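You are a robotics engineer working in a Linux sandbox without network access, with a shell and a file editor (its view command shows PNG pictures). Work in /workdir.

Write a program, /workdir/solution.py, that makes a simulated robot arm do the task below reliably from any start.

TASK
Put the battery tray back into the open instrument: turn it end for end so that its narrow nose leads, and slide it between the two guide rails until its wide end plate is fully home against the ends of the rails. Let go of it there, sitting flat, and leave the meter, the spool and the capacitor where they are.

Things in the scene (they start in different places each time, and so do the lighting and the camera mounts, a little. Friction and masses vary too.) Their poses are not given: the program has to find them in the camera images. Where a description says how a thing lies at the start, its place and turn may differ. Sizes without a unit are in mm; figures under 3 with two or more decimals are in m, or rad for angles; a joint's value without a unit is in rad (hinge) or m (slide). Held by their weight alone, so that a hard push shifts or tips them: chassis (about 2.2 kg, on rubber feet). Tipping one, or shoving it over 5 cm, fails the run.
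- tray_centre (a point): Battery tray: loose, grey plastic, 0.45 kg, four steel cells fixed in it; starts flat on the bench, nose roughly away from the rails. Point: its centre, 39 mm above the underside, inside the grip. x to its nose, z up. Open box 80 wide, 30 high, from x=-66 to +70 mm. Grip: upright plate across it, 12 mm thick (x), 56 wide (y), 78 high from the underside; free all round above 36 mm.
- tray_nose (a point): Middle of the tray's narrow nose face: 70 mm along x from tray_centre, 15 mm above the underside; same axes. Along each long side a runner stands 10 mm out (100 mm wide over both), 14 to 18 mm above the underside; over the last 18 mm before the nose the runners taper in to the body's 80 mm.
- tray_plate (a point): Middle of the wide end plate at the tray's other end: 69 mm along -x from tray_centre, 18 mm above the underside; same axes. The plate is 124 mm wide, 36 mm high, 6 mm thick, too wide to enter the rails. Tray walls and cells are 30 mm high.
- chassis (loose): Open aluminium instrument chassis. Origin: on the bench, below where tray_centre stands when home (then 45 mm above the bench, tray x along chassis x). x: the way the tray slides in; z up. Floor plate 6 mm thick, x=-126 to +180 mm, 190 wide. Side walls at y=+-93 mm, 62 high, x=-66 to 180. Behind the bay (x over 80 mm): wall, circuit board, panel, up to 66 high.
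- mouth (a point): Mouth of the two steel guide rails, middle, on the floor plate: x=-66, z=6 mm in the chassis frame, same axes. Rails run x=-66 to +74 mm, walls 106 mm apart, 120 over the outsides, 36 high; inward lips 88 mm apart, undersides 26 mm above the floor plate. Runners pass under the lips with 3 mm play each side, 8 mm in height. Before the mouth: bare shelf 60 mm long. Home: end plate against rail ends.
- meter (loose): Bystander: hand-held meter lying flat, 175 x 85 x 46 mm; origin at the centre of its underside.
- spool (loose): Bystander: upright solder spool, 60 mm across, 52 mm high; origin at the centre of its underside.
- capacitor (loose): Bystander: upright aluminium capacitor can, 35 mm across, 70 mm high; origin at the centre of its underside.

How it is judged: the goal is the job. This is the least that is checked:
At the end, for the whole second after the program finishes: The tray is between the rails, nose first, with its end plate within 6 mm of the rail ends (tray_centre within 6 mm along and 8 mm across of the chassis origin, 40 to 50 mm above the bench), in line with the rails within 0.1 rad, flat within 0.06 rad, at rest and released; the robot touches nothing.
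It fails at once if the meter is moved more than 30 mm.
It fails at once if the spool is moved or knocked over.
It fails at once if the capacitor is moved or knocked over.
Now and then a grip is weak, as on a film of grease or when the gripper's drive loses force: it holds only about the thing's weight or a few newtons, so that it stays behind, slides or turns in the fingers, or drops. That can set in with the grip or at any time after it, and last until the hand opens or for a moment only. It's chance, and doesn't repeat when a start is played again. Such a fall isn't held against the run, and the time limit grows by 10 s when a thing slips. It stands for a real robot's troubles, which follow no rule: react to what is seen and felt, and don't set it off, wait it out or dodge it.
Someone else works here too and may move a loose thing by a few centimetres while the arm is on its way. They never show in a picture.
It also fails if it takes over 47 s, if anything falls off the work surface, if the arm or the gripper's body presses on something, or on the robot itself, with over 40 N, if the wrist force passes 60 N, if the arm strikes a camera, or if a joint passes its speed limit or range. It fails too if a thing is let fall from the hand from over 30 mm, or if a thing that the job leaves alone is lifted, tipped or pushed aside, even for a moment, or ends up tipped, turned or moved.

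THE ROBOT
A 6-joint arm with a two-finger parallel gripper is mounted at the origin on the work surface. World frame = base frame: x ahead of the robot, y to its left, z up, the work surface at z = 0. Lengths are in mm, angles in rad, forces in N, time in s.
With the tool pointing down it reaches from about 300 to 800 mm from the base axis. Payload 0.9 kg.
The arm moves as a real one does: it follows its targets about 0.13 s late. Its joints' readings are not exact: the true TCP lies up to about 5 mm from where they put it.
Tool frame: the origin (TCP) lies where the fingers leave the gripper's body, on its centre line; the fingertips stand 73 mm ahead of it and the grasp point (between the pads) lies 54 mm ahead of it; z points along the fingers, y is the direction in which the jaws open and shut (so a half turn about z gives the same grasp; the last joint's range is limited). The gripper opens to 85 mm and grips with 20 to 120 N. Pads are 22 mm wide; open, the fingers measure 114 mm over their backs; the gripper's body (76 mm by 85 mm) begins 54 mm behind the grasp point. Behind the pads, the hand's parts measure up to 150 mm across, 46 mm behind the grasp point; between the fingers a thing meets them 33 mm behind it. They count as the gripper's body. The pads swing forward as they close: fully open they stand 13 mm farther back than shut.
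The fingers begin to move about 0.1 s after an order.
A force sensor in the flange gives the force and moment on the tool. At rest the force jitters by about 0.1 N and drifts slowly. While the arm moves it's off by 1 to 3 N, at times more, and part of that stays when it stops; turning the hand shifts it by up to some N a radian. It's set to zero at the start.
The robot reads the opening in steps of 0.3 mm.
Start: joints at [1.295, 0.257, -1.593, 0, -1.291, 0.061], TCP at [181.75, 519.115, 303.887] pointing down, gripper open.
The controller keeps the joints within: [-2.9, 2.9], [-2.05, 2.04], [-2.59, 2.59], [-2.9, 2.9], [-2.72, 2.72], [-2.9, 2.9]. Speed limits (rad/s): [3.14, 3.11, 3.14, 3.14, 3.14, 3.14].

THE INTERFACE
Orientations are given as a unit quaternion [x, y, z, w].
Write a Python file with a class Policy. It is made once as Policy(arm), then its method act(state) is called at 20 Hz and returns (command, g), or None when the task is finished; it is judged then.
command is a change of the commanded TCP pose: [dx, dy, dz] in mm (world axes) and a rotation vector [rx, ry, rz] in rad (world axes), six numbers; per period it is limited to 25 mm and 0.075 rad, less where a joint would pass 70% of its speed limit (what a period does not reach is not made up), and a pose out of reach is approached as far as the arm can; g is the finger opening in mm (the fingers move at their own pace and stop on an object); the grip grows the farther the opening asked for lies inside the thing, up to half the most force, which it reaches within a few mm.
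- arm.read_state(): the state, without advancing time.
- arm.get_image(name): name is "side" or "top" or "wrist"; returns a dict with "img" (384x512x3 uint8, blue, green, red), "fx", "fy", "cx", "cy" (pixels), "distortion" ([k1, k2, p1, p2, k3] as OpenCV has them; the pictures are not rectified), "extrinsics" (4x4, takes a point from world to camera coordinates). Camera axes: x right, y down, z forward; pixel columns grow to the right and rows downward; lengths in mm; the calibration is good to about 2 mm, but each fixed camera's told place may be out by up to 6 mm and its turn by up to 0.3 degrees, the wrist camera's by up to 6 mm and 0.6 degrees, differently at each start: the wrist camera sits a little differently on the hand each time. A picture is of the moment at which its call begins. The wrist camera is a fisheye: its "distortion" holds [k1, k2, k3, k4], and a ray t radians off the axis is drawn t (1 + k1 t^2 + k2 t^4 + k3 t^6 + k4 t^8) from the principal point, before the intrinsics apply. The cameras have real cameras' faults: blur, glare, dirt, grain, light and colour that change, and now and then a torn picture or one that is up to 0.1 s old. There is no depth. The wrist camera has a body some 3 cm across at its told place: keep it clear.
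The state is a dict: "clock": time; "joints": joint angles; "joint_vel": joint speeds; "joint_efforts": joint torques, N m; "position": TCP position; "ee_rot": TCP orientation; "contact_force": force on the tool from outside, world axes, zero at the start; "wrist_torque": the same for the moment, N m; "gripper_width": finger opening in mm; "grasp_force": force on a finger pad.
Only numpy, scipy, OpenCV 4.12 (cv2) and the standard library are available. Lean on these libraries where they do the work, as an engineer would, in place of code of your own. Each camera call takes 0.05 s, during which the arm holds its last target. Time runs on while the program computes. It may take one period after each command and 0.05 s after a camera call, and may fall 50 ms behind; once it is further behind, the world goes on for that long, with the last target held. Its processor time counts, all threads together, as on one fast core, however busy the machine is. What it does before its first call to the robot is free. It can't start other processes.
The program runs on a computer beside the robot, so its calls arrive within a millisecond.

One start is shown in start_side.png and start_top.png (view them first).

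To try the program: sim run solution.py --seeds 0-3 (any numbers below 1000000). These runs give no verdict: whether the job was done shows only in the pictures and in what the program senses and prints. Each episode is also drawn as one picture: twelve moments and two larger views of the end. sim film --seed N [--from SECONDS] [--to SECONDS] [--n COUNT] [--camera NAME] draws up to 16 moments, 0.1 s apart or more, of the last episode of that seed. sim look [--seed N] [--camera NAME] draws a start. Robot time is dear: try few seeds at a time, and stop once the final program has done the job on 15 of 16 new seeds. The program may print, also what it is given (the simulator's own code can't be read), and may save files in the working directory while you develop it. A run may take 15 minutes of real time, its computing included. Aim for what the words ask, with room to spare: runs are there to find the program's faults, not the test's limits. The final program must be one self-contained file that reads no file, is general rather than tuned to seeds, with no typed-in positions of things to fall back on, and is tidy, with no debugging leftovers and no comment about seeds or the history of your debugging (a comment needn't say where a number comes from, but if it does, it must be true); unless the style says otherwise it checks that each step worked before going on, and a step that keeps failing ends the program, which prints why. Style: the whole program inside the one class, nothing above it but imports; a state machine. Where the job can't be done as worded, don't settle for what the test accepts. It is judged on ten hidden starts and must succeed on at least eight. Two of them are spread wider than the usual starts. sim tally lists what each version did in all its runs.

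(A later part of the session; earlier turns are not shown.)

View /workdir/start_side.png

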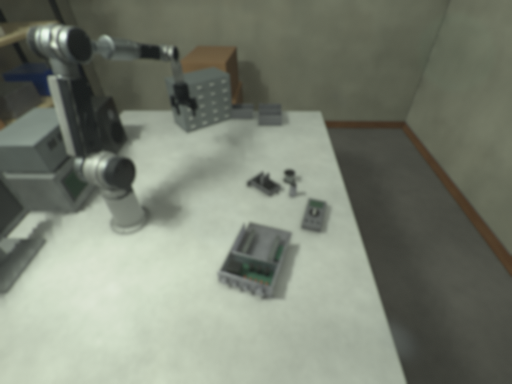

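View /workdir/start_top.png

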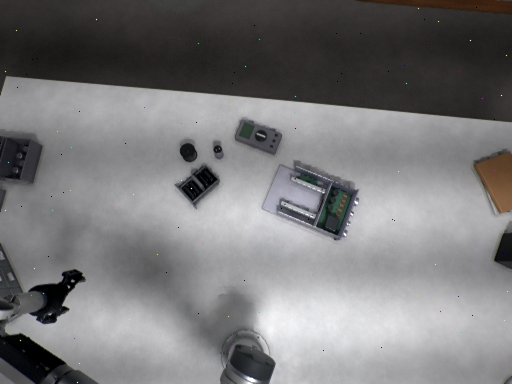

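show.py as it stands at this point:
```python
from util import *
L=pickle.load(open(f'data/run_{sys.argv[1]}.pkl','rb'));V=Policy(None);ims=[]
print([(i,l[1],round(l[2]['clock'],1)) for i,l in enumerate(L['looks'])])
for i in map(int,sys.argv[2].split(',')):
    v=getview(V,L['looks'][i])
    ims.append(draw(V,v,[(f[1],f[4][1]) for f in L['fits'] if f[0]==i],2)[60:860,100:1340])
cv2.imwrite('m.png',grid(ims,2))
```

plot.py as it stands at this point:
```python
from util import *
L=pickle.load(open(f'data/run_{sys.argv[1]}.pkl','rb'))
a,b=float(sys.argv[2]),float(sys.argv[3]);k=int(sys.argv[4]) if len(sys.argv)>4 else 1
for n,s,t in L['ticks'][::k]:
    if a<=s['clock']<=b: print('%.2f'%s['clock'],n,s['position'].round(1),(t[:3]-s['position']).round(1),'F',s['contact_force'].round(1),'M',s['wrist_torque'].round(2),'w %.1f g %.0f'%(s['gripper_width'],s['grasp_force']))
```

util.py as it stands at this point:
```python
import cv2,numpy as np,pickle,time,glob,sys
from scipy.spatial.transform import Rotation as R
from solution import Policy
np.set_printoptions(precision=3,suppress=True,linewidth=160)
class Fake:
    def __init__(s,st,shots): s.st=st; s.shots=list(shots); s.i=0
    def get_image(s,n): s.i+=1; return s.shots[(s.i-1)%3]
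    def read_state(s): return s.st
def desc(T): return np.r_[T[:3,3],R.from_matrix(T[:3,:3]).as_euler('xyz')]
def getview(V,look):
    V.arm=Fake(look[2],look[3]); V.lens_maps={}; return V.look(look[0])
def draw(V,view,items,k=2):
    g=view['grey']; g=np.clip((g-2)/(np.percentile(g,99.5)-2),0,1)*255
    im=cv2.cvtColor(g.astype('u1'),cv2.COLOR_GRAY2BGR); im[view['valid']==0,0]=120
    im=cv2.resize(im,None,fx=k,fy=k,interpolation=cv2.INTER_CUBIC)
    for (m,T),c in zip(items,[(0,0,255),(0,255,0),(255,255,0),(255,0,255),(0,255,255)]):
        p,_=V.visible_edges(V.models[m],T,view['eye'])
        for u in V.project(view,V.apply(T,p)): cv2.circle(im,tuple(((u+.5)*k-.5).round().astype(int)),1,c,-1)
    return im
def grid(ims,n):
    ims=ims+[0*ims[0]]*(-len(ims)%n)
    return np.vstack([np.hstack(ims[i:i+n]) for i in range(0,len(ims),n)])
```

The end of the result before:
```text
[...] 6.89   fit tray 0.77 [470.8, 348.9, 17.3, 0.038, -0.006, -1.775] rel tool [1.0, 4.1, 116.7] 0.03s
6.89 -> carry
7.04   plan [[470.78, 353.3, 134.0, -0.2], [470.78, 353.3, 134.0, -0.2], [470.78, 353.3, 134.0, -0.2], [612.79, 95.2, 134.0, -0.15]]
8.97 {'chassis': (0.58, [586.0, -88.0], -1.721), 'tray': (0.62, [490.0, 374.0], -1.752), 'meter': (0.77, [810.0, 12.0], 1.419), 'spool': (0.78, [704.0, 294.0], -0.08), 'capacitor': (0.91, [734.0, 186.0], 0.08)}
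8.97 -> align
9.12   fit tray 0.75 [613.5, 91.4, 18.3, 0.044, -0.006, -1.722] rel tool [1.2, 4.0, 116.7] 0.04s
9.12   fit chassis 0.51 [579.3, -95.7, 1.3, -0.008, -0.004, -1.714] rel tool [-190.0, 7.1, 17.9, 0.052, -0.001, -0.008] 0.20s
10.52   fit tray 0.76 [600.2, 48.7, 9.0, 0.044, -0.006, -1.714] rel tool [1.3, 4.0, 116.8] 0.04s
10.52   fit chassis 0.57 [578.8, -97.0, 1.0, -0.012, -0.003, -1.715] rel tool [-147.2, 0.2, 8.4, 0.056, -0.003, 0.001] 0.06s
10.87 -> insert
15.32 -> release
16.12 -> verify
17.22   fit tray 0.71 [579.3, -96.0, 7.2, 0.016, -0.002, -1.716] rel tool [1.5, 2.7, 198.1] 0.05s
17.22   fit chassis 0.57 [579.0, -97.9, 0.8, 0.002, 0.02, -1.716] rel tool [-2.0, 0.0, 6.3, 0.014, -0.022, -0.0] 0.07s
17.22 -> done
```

```bash
cd /workdir; python3 show.py 533081 1,2,4,8; cp m.png m2.png; python3 show.py 332958 4,5,8,9; python3 plot.py 332958 5.2 7.0 2
```

View /workdir/m2.png

View /workdir/m.png

```text
[(0, 'survey', 0.1), (1, 'inspect', 2.6), (2, 'grasp', 4.1), (3, 'grasp', 5.3), (4, 'grasp', 6.0), (5, 'lift', 7.0), (6, 'carry', 7.2), (7, 'align', 9.9), (8, 'align', 11.3), (9, 'align', 13.2), (10, 'align', 14.1), (11, 'align', 15.8), (12, 'align', 16.7), (13, 'align', 18.5), (14, 'align', 19.4), (15, 'align', 21.2), (16, 'align', 22.0), (17, 'align', 23.8), (18, 'align', 24.6)]
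[(0, 'survey', 0.1), (1, 'inspect', 2.4), (2, 'grasp', 3.9), (3, 'grasp', 5.1), (4, 'grasp', 5.9), (5, 'lift', 6.9), (6, 'carry', 7.0), (7, 'align', 9.1), (8, 'align', 10.5), (9, 'verify', 17.2)]
5.29 grasp [471.  353.5 116.7] [-0.2 -0.2 -0.7] F [3.3 2.5 0.5] M [-0.    0.03 -0.09] w 54.1 g 0
5.39 grasp [471.  353.5 116.7] [-0.2 -0.2 -0.7] F [3.3 2.3 0.6] M [ 0.    0.01 -0.09] w 39.3 g 0
5.49 grasp [471.  353.5 116.7] [-0.2 -0.2 -0.7] F [3.2 2.4 0.5] M [ 0.01  0.02 -0.09] w 24.3 g 0
5.59 grasp [471.3 353.7 116.9] [-0.5 -0.4 -0.9] F [5.3 3.9 3.1] M [ 0.03 -0.25 -0.1 ] w 11.2 g 61
5.69 grasp [471.3 353.7 116.9] [-0.5 -0.4 -0.9] F [3.8 2.8 9.1] M [-0.06 -0.05 -0.09] w 11.2 g 62
5.94 lift [471.3 353.7 116.9] [-0.5 -0.4 -0.5] F [3.7 2.9 9.1] M [-0.06 -0.05 -0.09] w 11.2 g 62
6.04 lift [471.3 353.7 116.9] [-0.5 -0.4  1.7] F [4.1 2.7 8.9] M [-0.05 -0.05 -0.09] w 11.2 g 62
6.14 lift [471.3 353.7 116.9] [-0.5 -0.4  6.5] F [3.5 3.  9. ] M [-0.05 -0.05 -0.09] w 11.2 g 62
6.24 lift [470.4 353.  117.1] [ 0.4  0.3 12.2] F [ 3.4  2.4 -3.4] M [-0.01 -0.01 -0.08] w 11.2 g 60
6.34 lift [468.9 351.8 120.8] [ 1.8  1.5 12.1] F [ 3.5  2.6 -4.5] M [-0.01  0.01 -0.1 ] w 11.2 g 60
6.44 lift [469.  351.8 127. ] [1.8 1.5 7. ] F [ 3.4  1.7 -3.7] M [-0.03  0.03 -0.1 ] w 11.2 g 60
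6.54 lift [470.  352.7 131.9] [0.7 0.6 2.1] F [ 4.5  2.1 -3.5] M [-0.   -0.02 -0.07] w 11.2 g 60
6.64 lift [470.4 353.  133.5] [0.4 0.3 0.5] F [ 2.8  2.4 -4.7] M [-0.01 -0.02 -0.09] w 11.2 g 60
6.74 carry [470.5 353.1 133.7] [0.3 0.2 0.3] F [ 2.3  2.3 -4.7] M [-0.02 -0.02 -0.08] w 11.2 g 60
```

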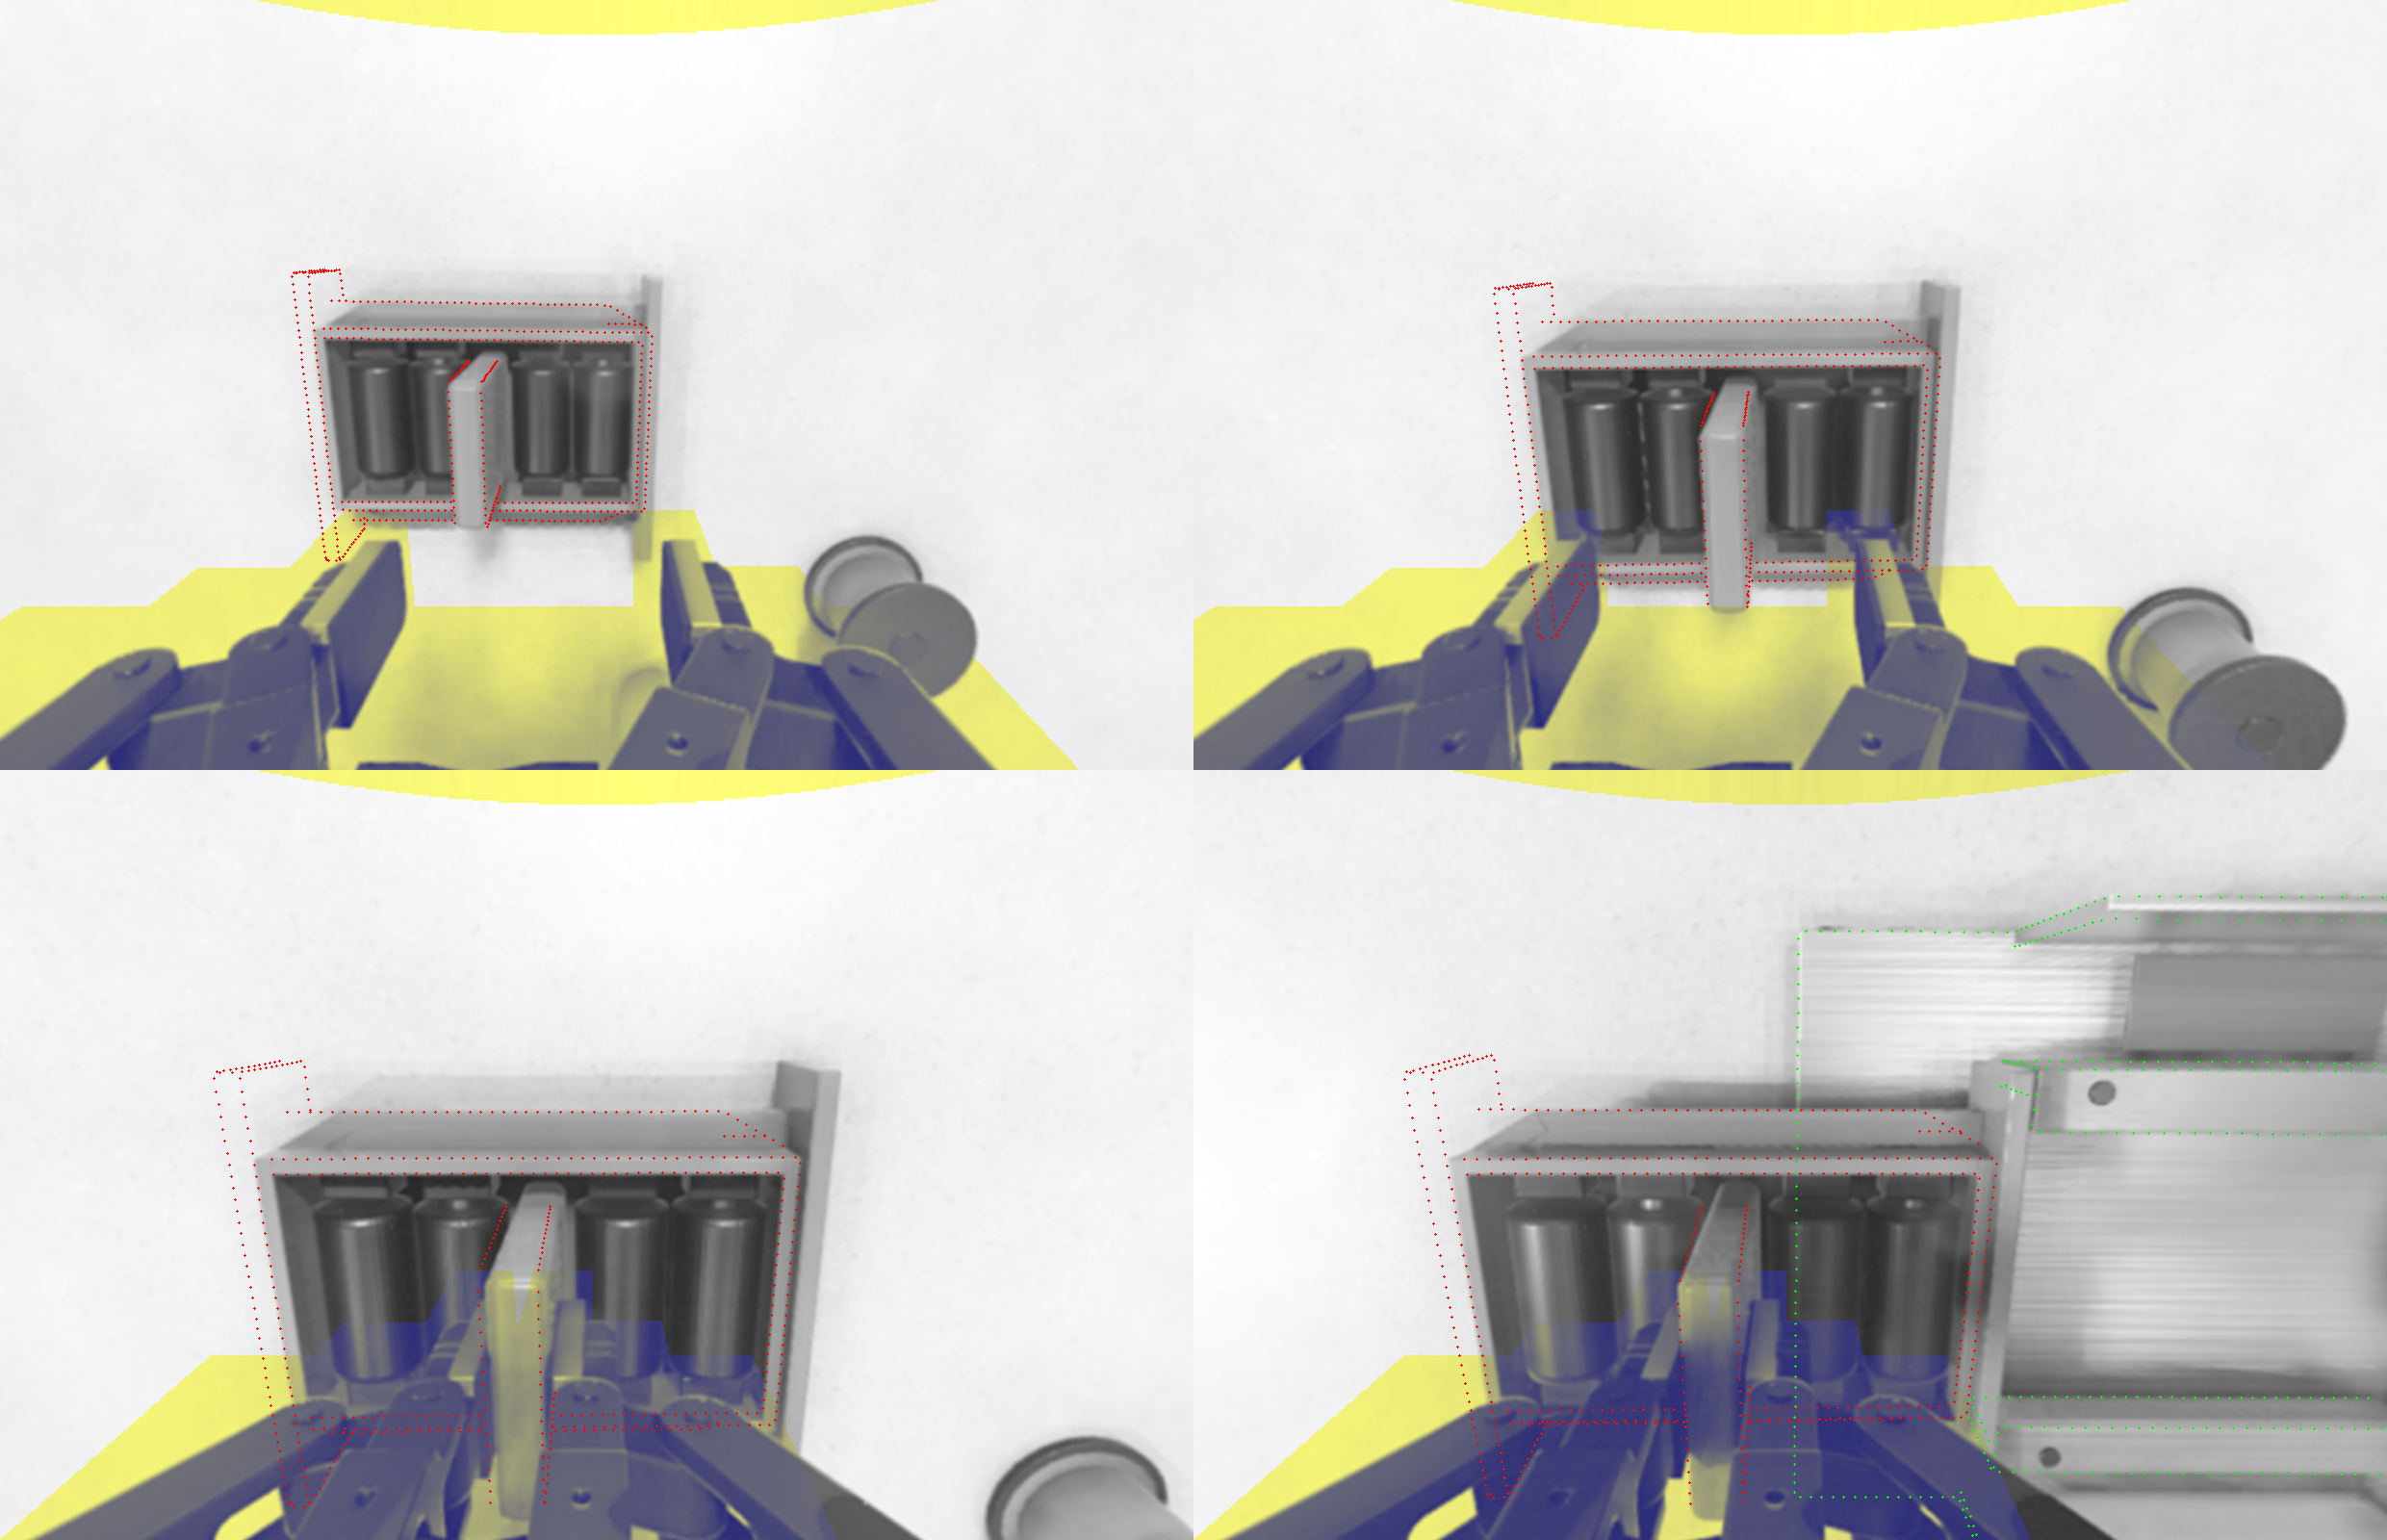

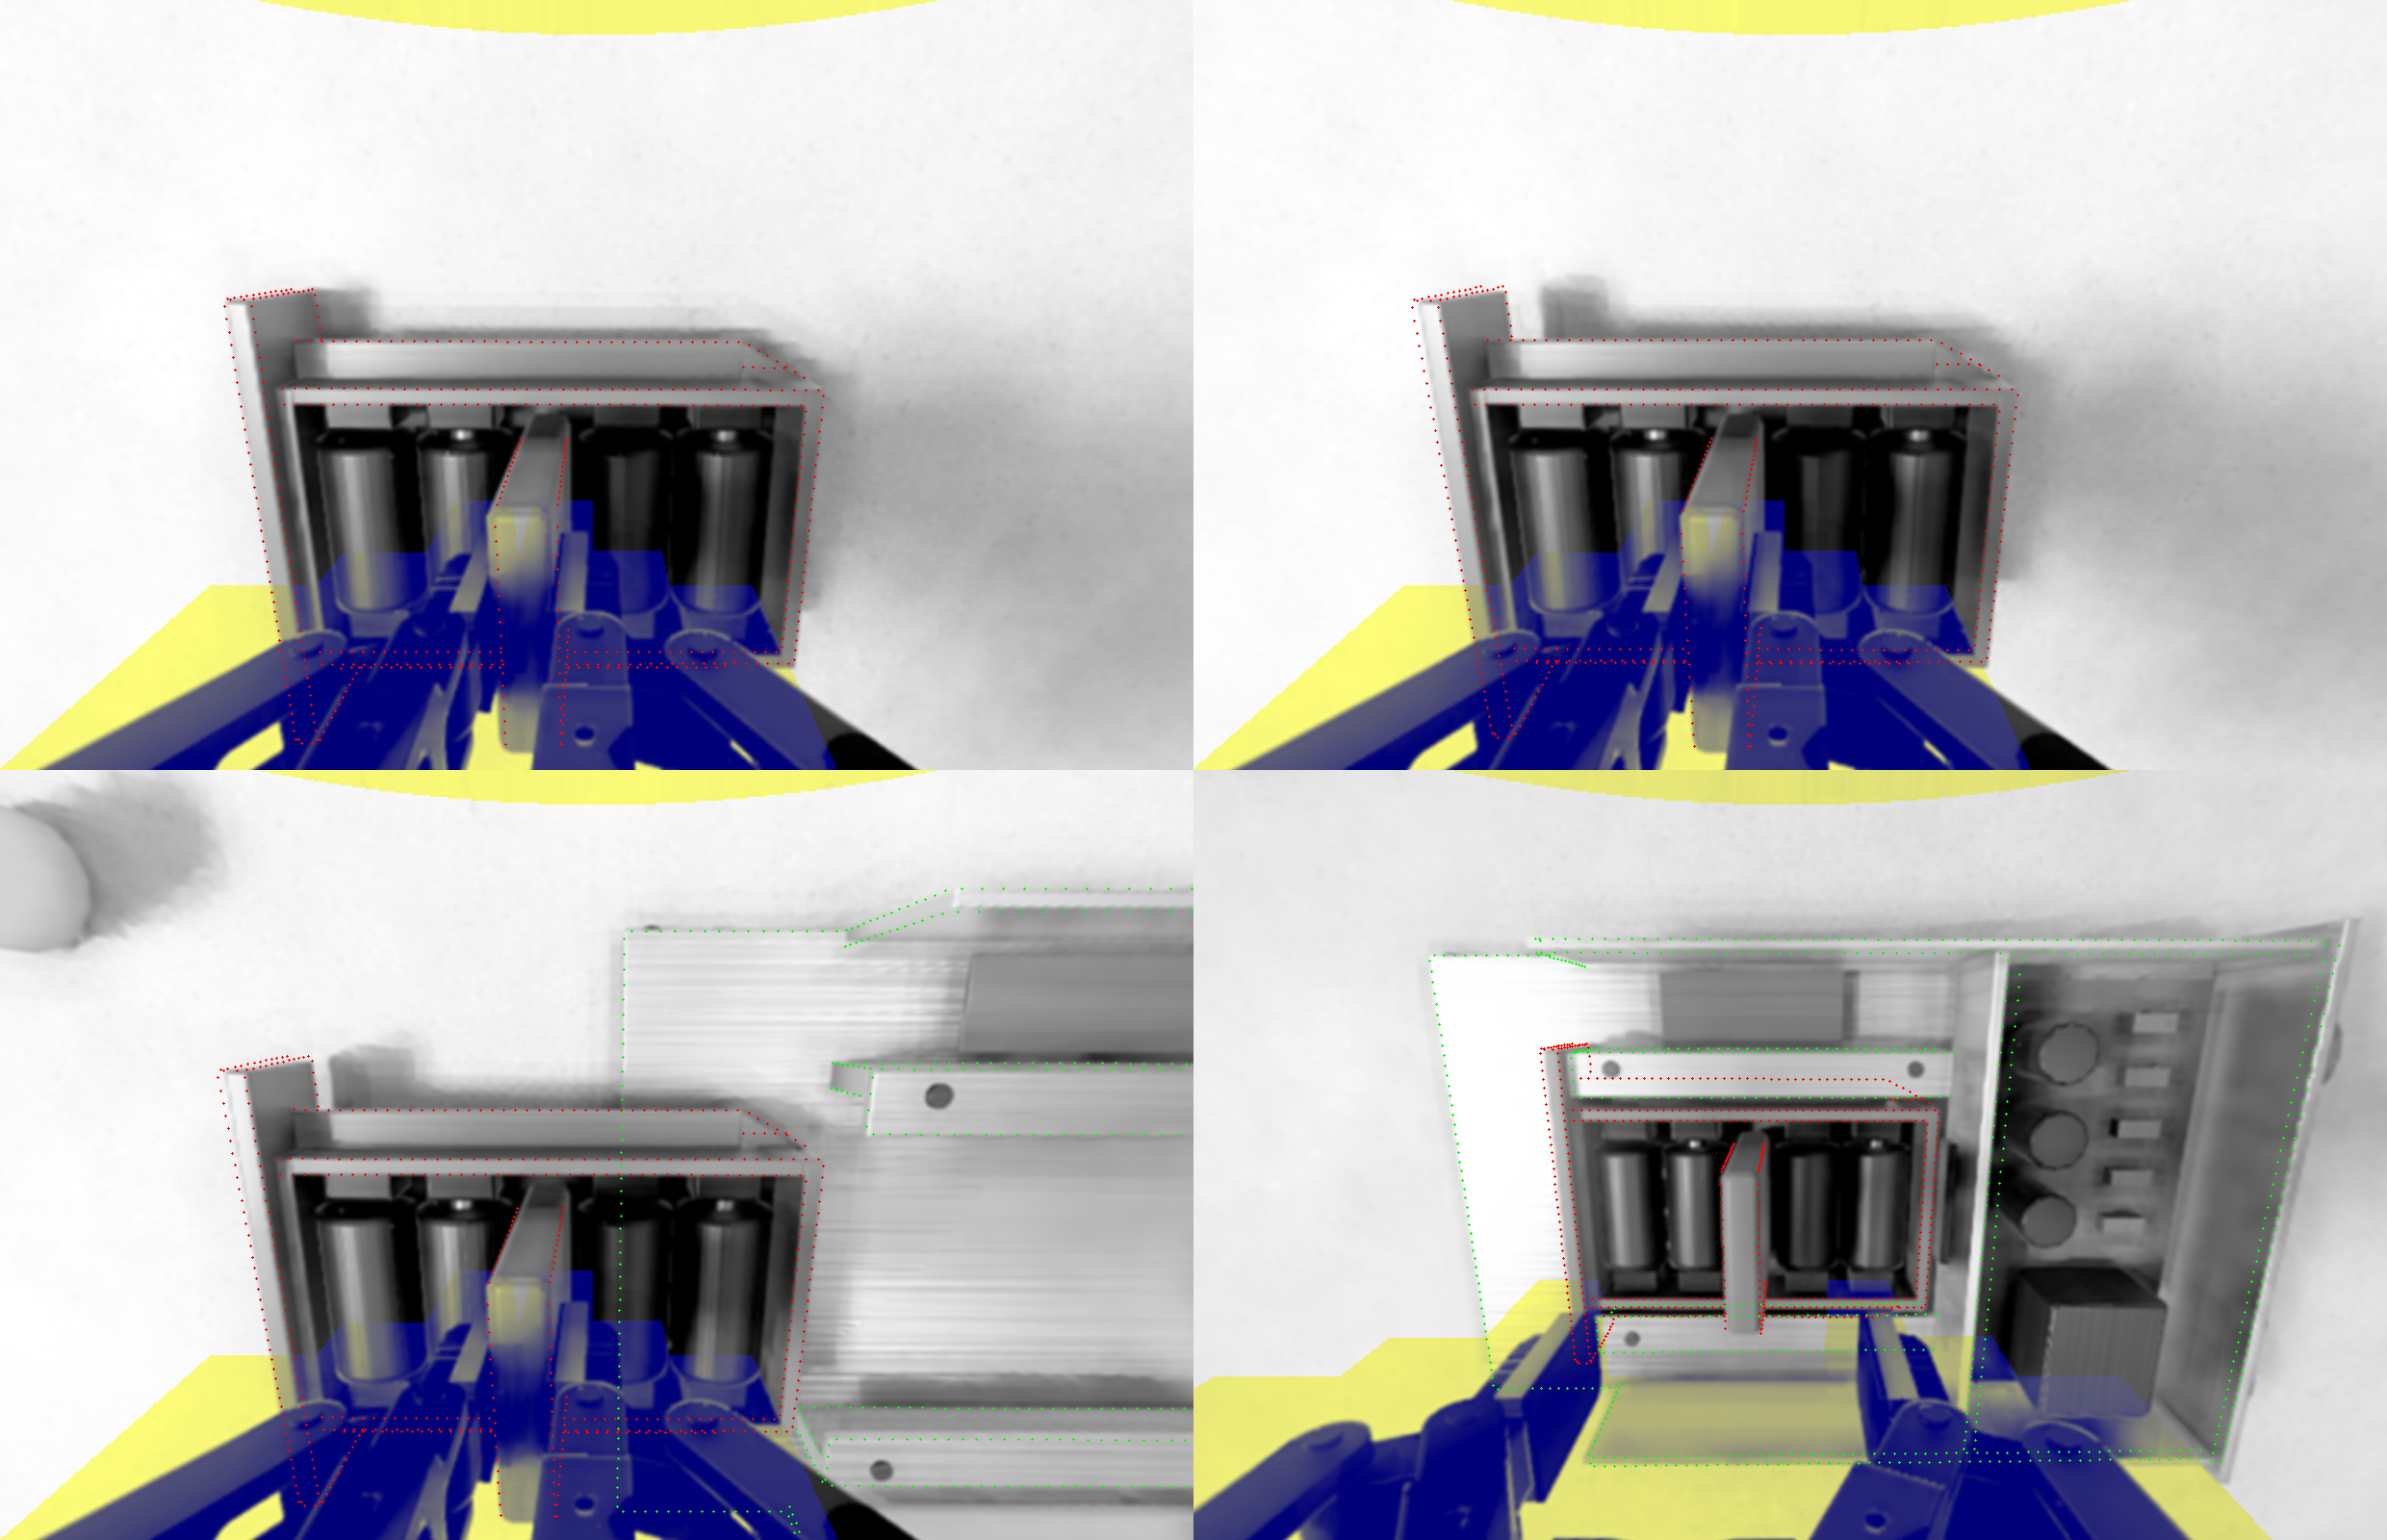

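```bash
cd /workdir; cat > t2.py <<'E'
from util import *
L=pickle.load(open(f'data/run_533081.pkl','rb'));V=Policy(None)
f=L['fits'][0];v=getview(V,L['looks'][f[0]]);m=V.models['tray'];start=f[2]
yaws=V.yaw(start)+np.linspace(-np.pi,np.pi,101)
for s,T in V.search(v,m,start[:3,3],70,yaws,2.5,6,True):
    r=V.refine(v,m,T,(8,.03),(7,5,3,2)); r2=V.refine(v,m,r[1],(8,.03),(3,2,1.5,1.5)); print(s,desc(T),r[0],r2[0],desc(r2[1]))
E
python3 t2.py
cat > t3.py <<'E'
from util import *
# metric pictures of a face, for measuring unstated sizes
def ortho(V,v,T,z,xr,yr,k=5):
    H=v['P']@T@np.array([[1/k,0,xr[0]],[0,-1/k,yr[1]],[0,0,z],[0,0,1]])
    g=cv2.warpPerspective(v['grey'],H,((xr[1]-xr[0])*k,(yr[1]-yr[0])*k),flags=cv2.WARP_INVERSE_MAP|cv2.INTER_CUBIC)
    return g
V=Policy(None)
for k in ['332263','026138','332958','571354']:
    L=pickle.load(open(f'data/run_{k}.pkl','rb'))
    f=L['fits'][-1];v=getview(V,L['looks'][f[0]])
    m=V.make_model(V.CHASSIS_BOXES,[V.CHASSIS_LINES[0][:3]]+V.CHASSIS_LINES[3:4],3,30)
    s,T=V.refine(v,m,L['fits'][-3][4][1],(4,.004),(5,3,2,2)); print(k,s,desc(T))
    for z,xr,yr,ax in [(62,(70,100),(-20,60),0),(66,(168,195),(-20,60),0),(62,(-40,60),(84,104),1),(62,(-40,60),(-104,-84),1)]:
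        g=ortho(V,v,T,z,xr,yr).mean(ax); d=np.gradient(g); a=abs(d)
        pk=[i for i in range(1,len(a)-1) if a[i]>=a[i-1] and a[i]>a[i+1] and a[i]>.2*a.max()]
        print('  ',z,ax,[(round(xr[0]+i/5 if ax==0 else yr[1]-i/5,1),round(float(d[i]),2)) for i in pk])
E
python3 t3.py
```

```text
0.7140960097312927 [543.5  245.5    0.     0.     0.    -2.47] 0.6824456544622522 0.6384442828360343 [543.857 243.068  -2.646   0.012  -0.014  -2.484]
0.6752223968505859 [546.    245.5     0.      0.      0.      0.671] 0.6826178892778876 0.6241091615522704 [545.986 245.761  -0.881   0.006   0.029   0.653]
0.5433947443962097 [546.    248.      0.      0.      0.     -2.659] 0.3900600088106932 0.3164356395049668 [546.419 247.081  -1.686   0.031  -0.008  -2.627]
0.5237417221069336 [546.    248.      0.      0.      0.      0.483] 0.38742381033731504 0.31399501365200794 [546.671 247.891  -0.358  -0.018   0.004   0.526]
0.4436788558959961 [543.5   250.5     0.      0.      0.     -2.282] 0.4022294209670651 0.33233181416049357 [543.933 250.142   1.122   0.012   0.009  -2.308]
0.43870940804481506 [591.    248.      0.      0.      0.     -0.899] 0.440544897563166 0.3993478515228302 [590.664 250.649   0.338   0.002   0.022  -0.913]
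332263 0.6356391103276631 [ 575.724 -222.033    1.008   -0.       0.006   -1.855]
   62 0 [(77.0, 0.26), (81.4, -0.87)]
   66 0 [(177.4, 0.33)]
   62 1 [(94.6, 0.14), (91.6, -0.04), (87.6, -0.2), (85.0, 0.13)]
   62 1 [(-85.4, -0.01), (-91.6, 0.03), (-97.0, -0.03), (-98.0, -0.05), (-98.8, -0.05), (-99.6, -0.02)]
026138 0.809973805353187 [ 612.614 -338.985    2.48    -0.005    0.003   -1.643]
   62 0 [(78.0, 0.6), (81.8, -0.77)]
   66 0 [(178.8, 0.42), (183.4, 0.18)]
   62 1 [(94.6, 0.37), (93.4, 0.16), (92.0, -0.43), (88.0, -0.25), (85.2, 0.2)]
   62 1 [(-91.8, 0.27)]
332958 0.8797920771169935 [578.978 -95.737  -0.033  -0.01   -0.002  -1.716]
   62 0 [(79.2, 0.76), (83.2, -1.09)]
   66 0 [(181.2, 0.48), (183.0, -0.15)]
   62 1 [(97.8, -0.09), (97.2, -0.08), (96.6, -0.07), (96.2, -0.07), (94.4, 0.27), (92.2, -0.32), (89.4, -0.13), (89.0, -0.14), (87.8, 0.18), (86.2, -0.12), (84.6, 0.09)]
   62 1 [(-92.2, 0.11), (-95.2, 0.2)]
571354 0.7757289736745772 [ 632.416 -189.349   -1.033   -0.004    0.003   -1.298]
   62 0 [(78.4, 0.71), (82.4, -0.79)]
   66 0 [(179.2, 0.41), (181.0, -0.13), (184.0, 0.11)]
   62 1 [(94.6, 0.37), (92.4, -0.38), (89.4, -0.1), (89.0, -0.11), (85.0, 0.13)]
   62 1 [(-92.0, 0.16), (-95.2, 0.09), (-96.8, -0.05), (-97.2, -0.05)]
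```

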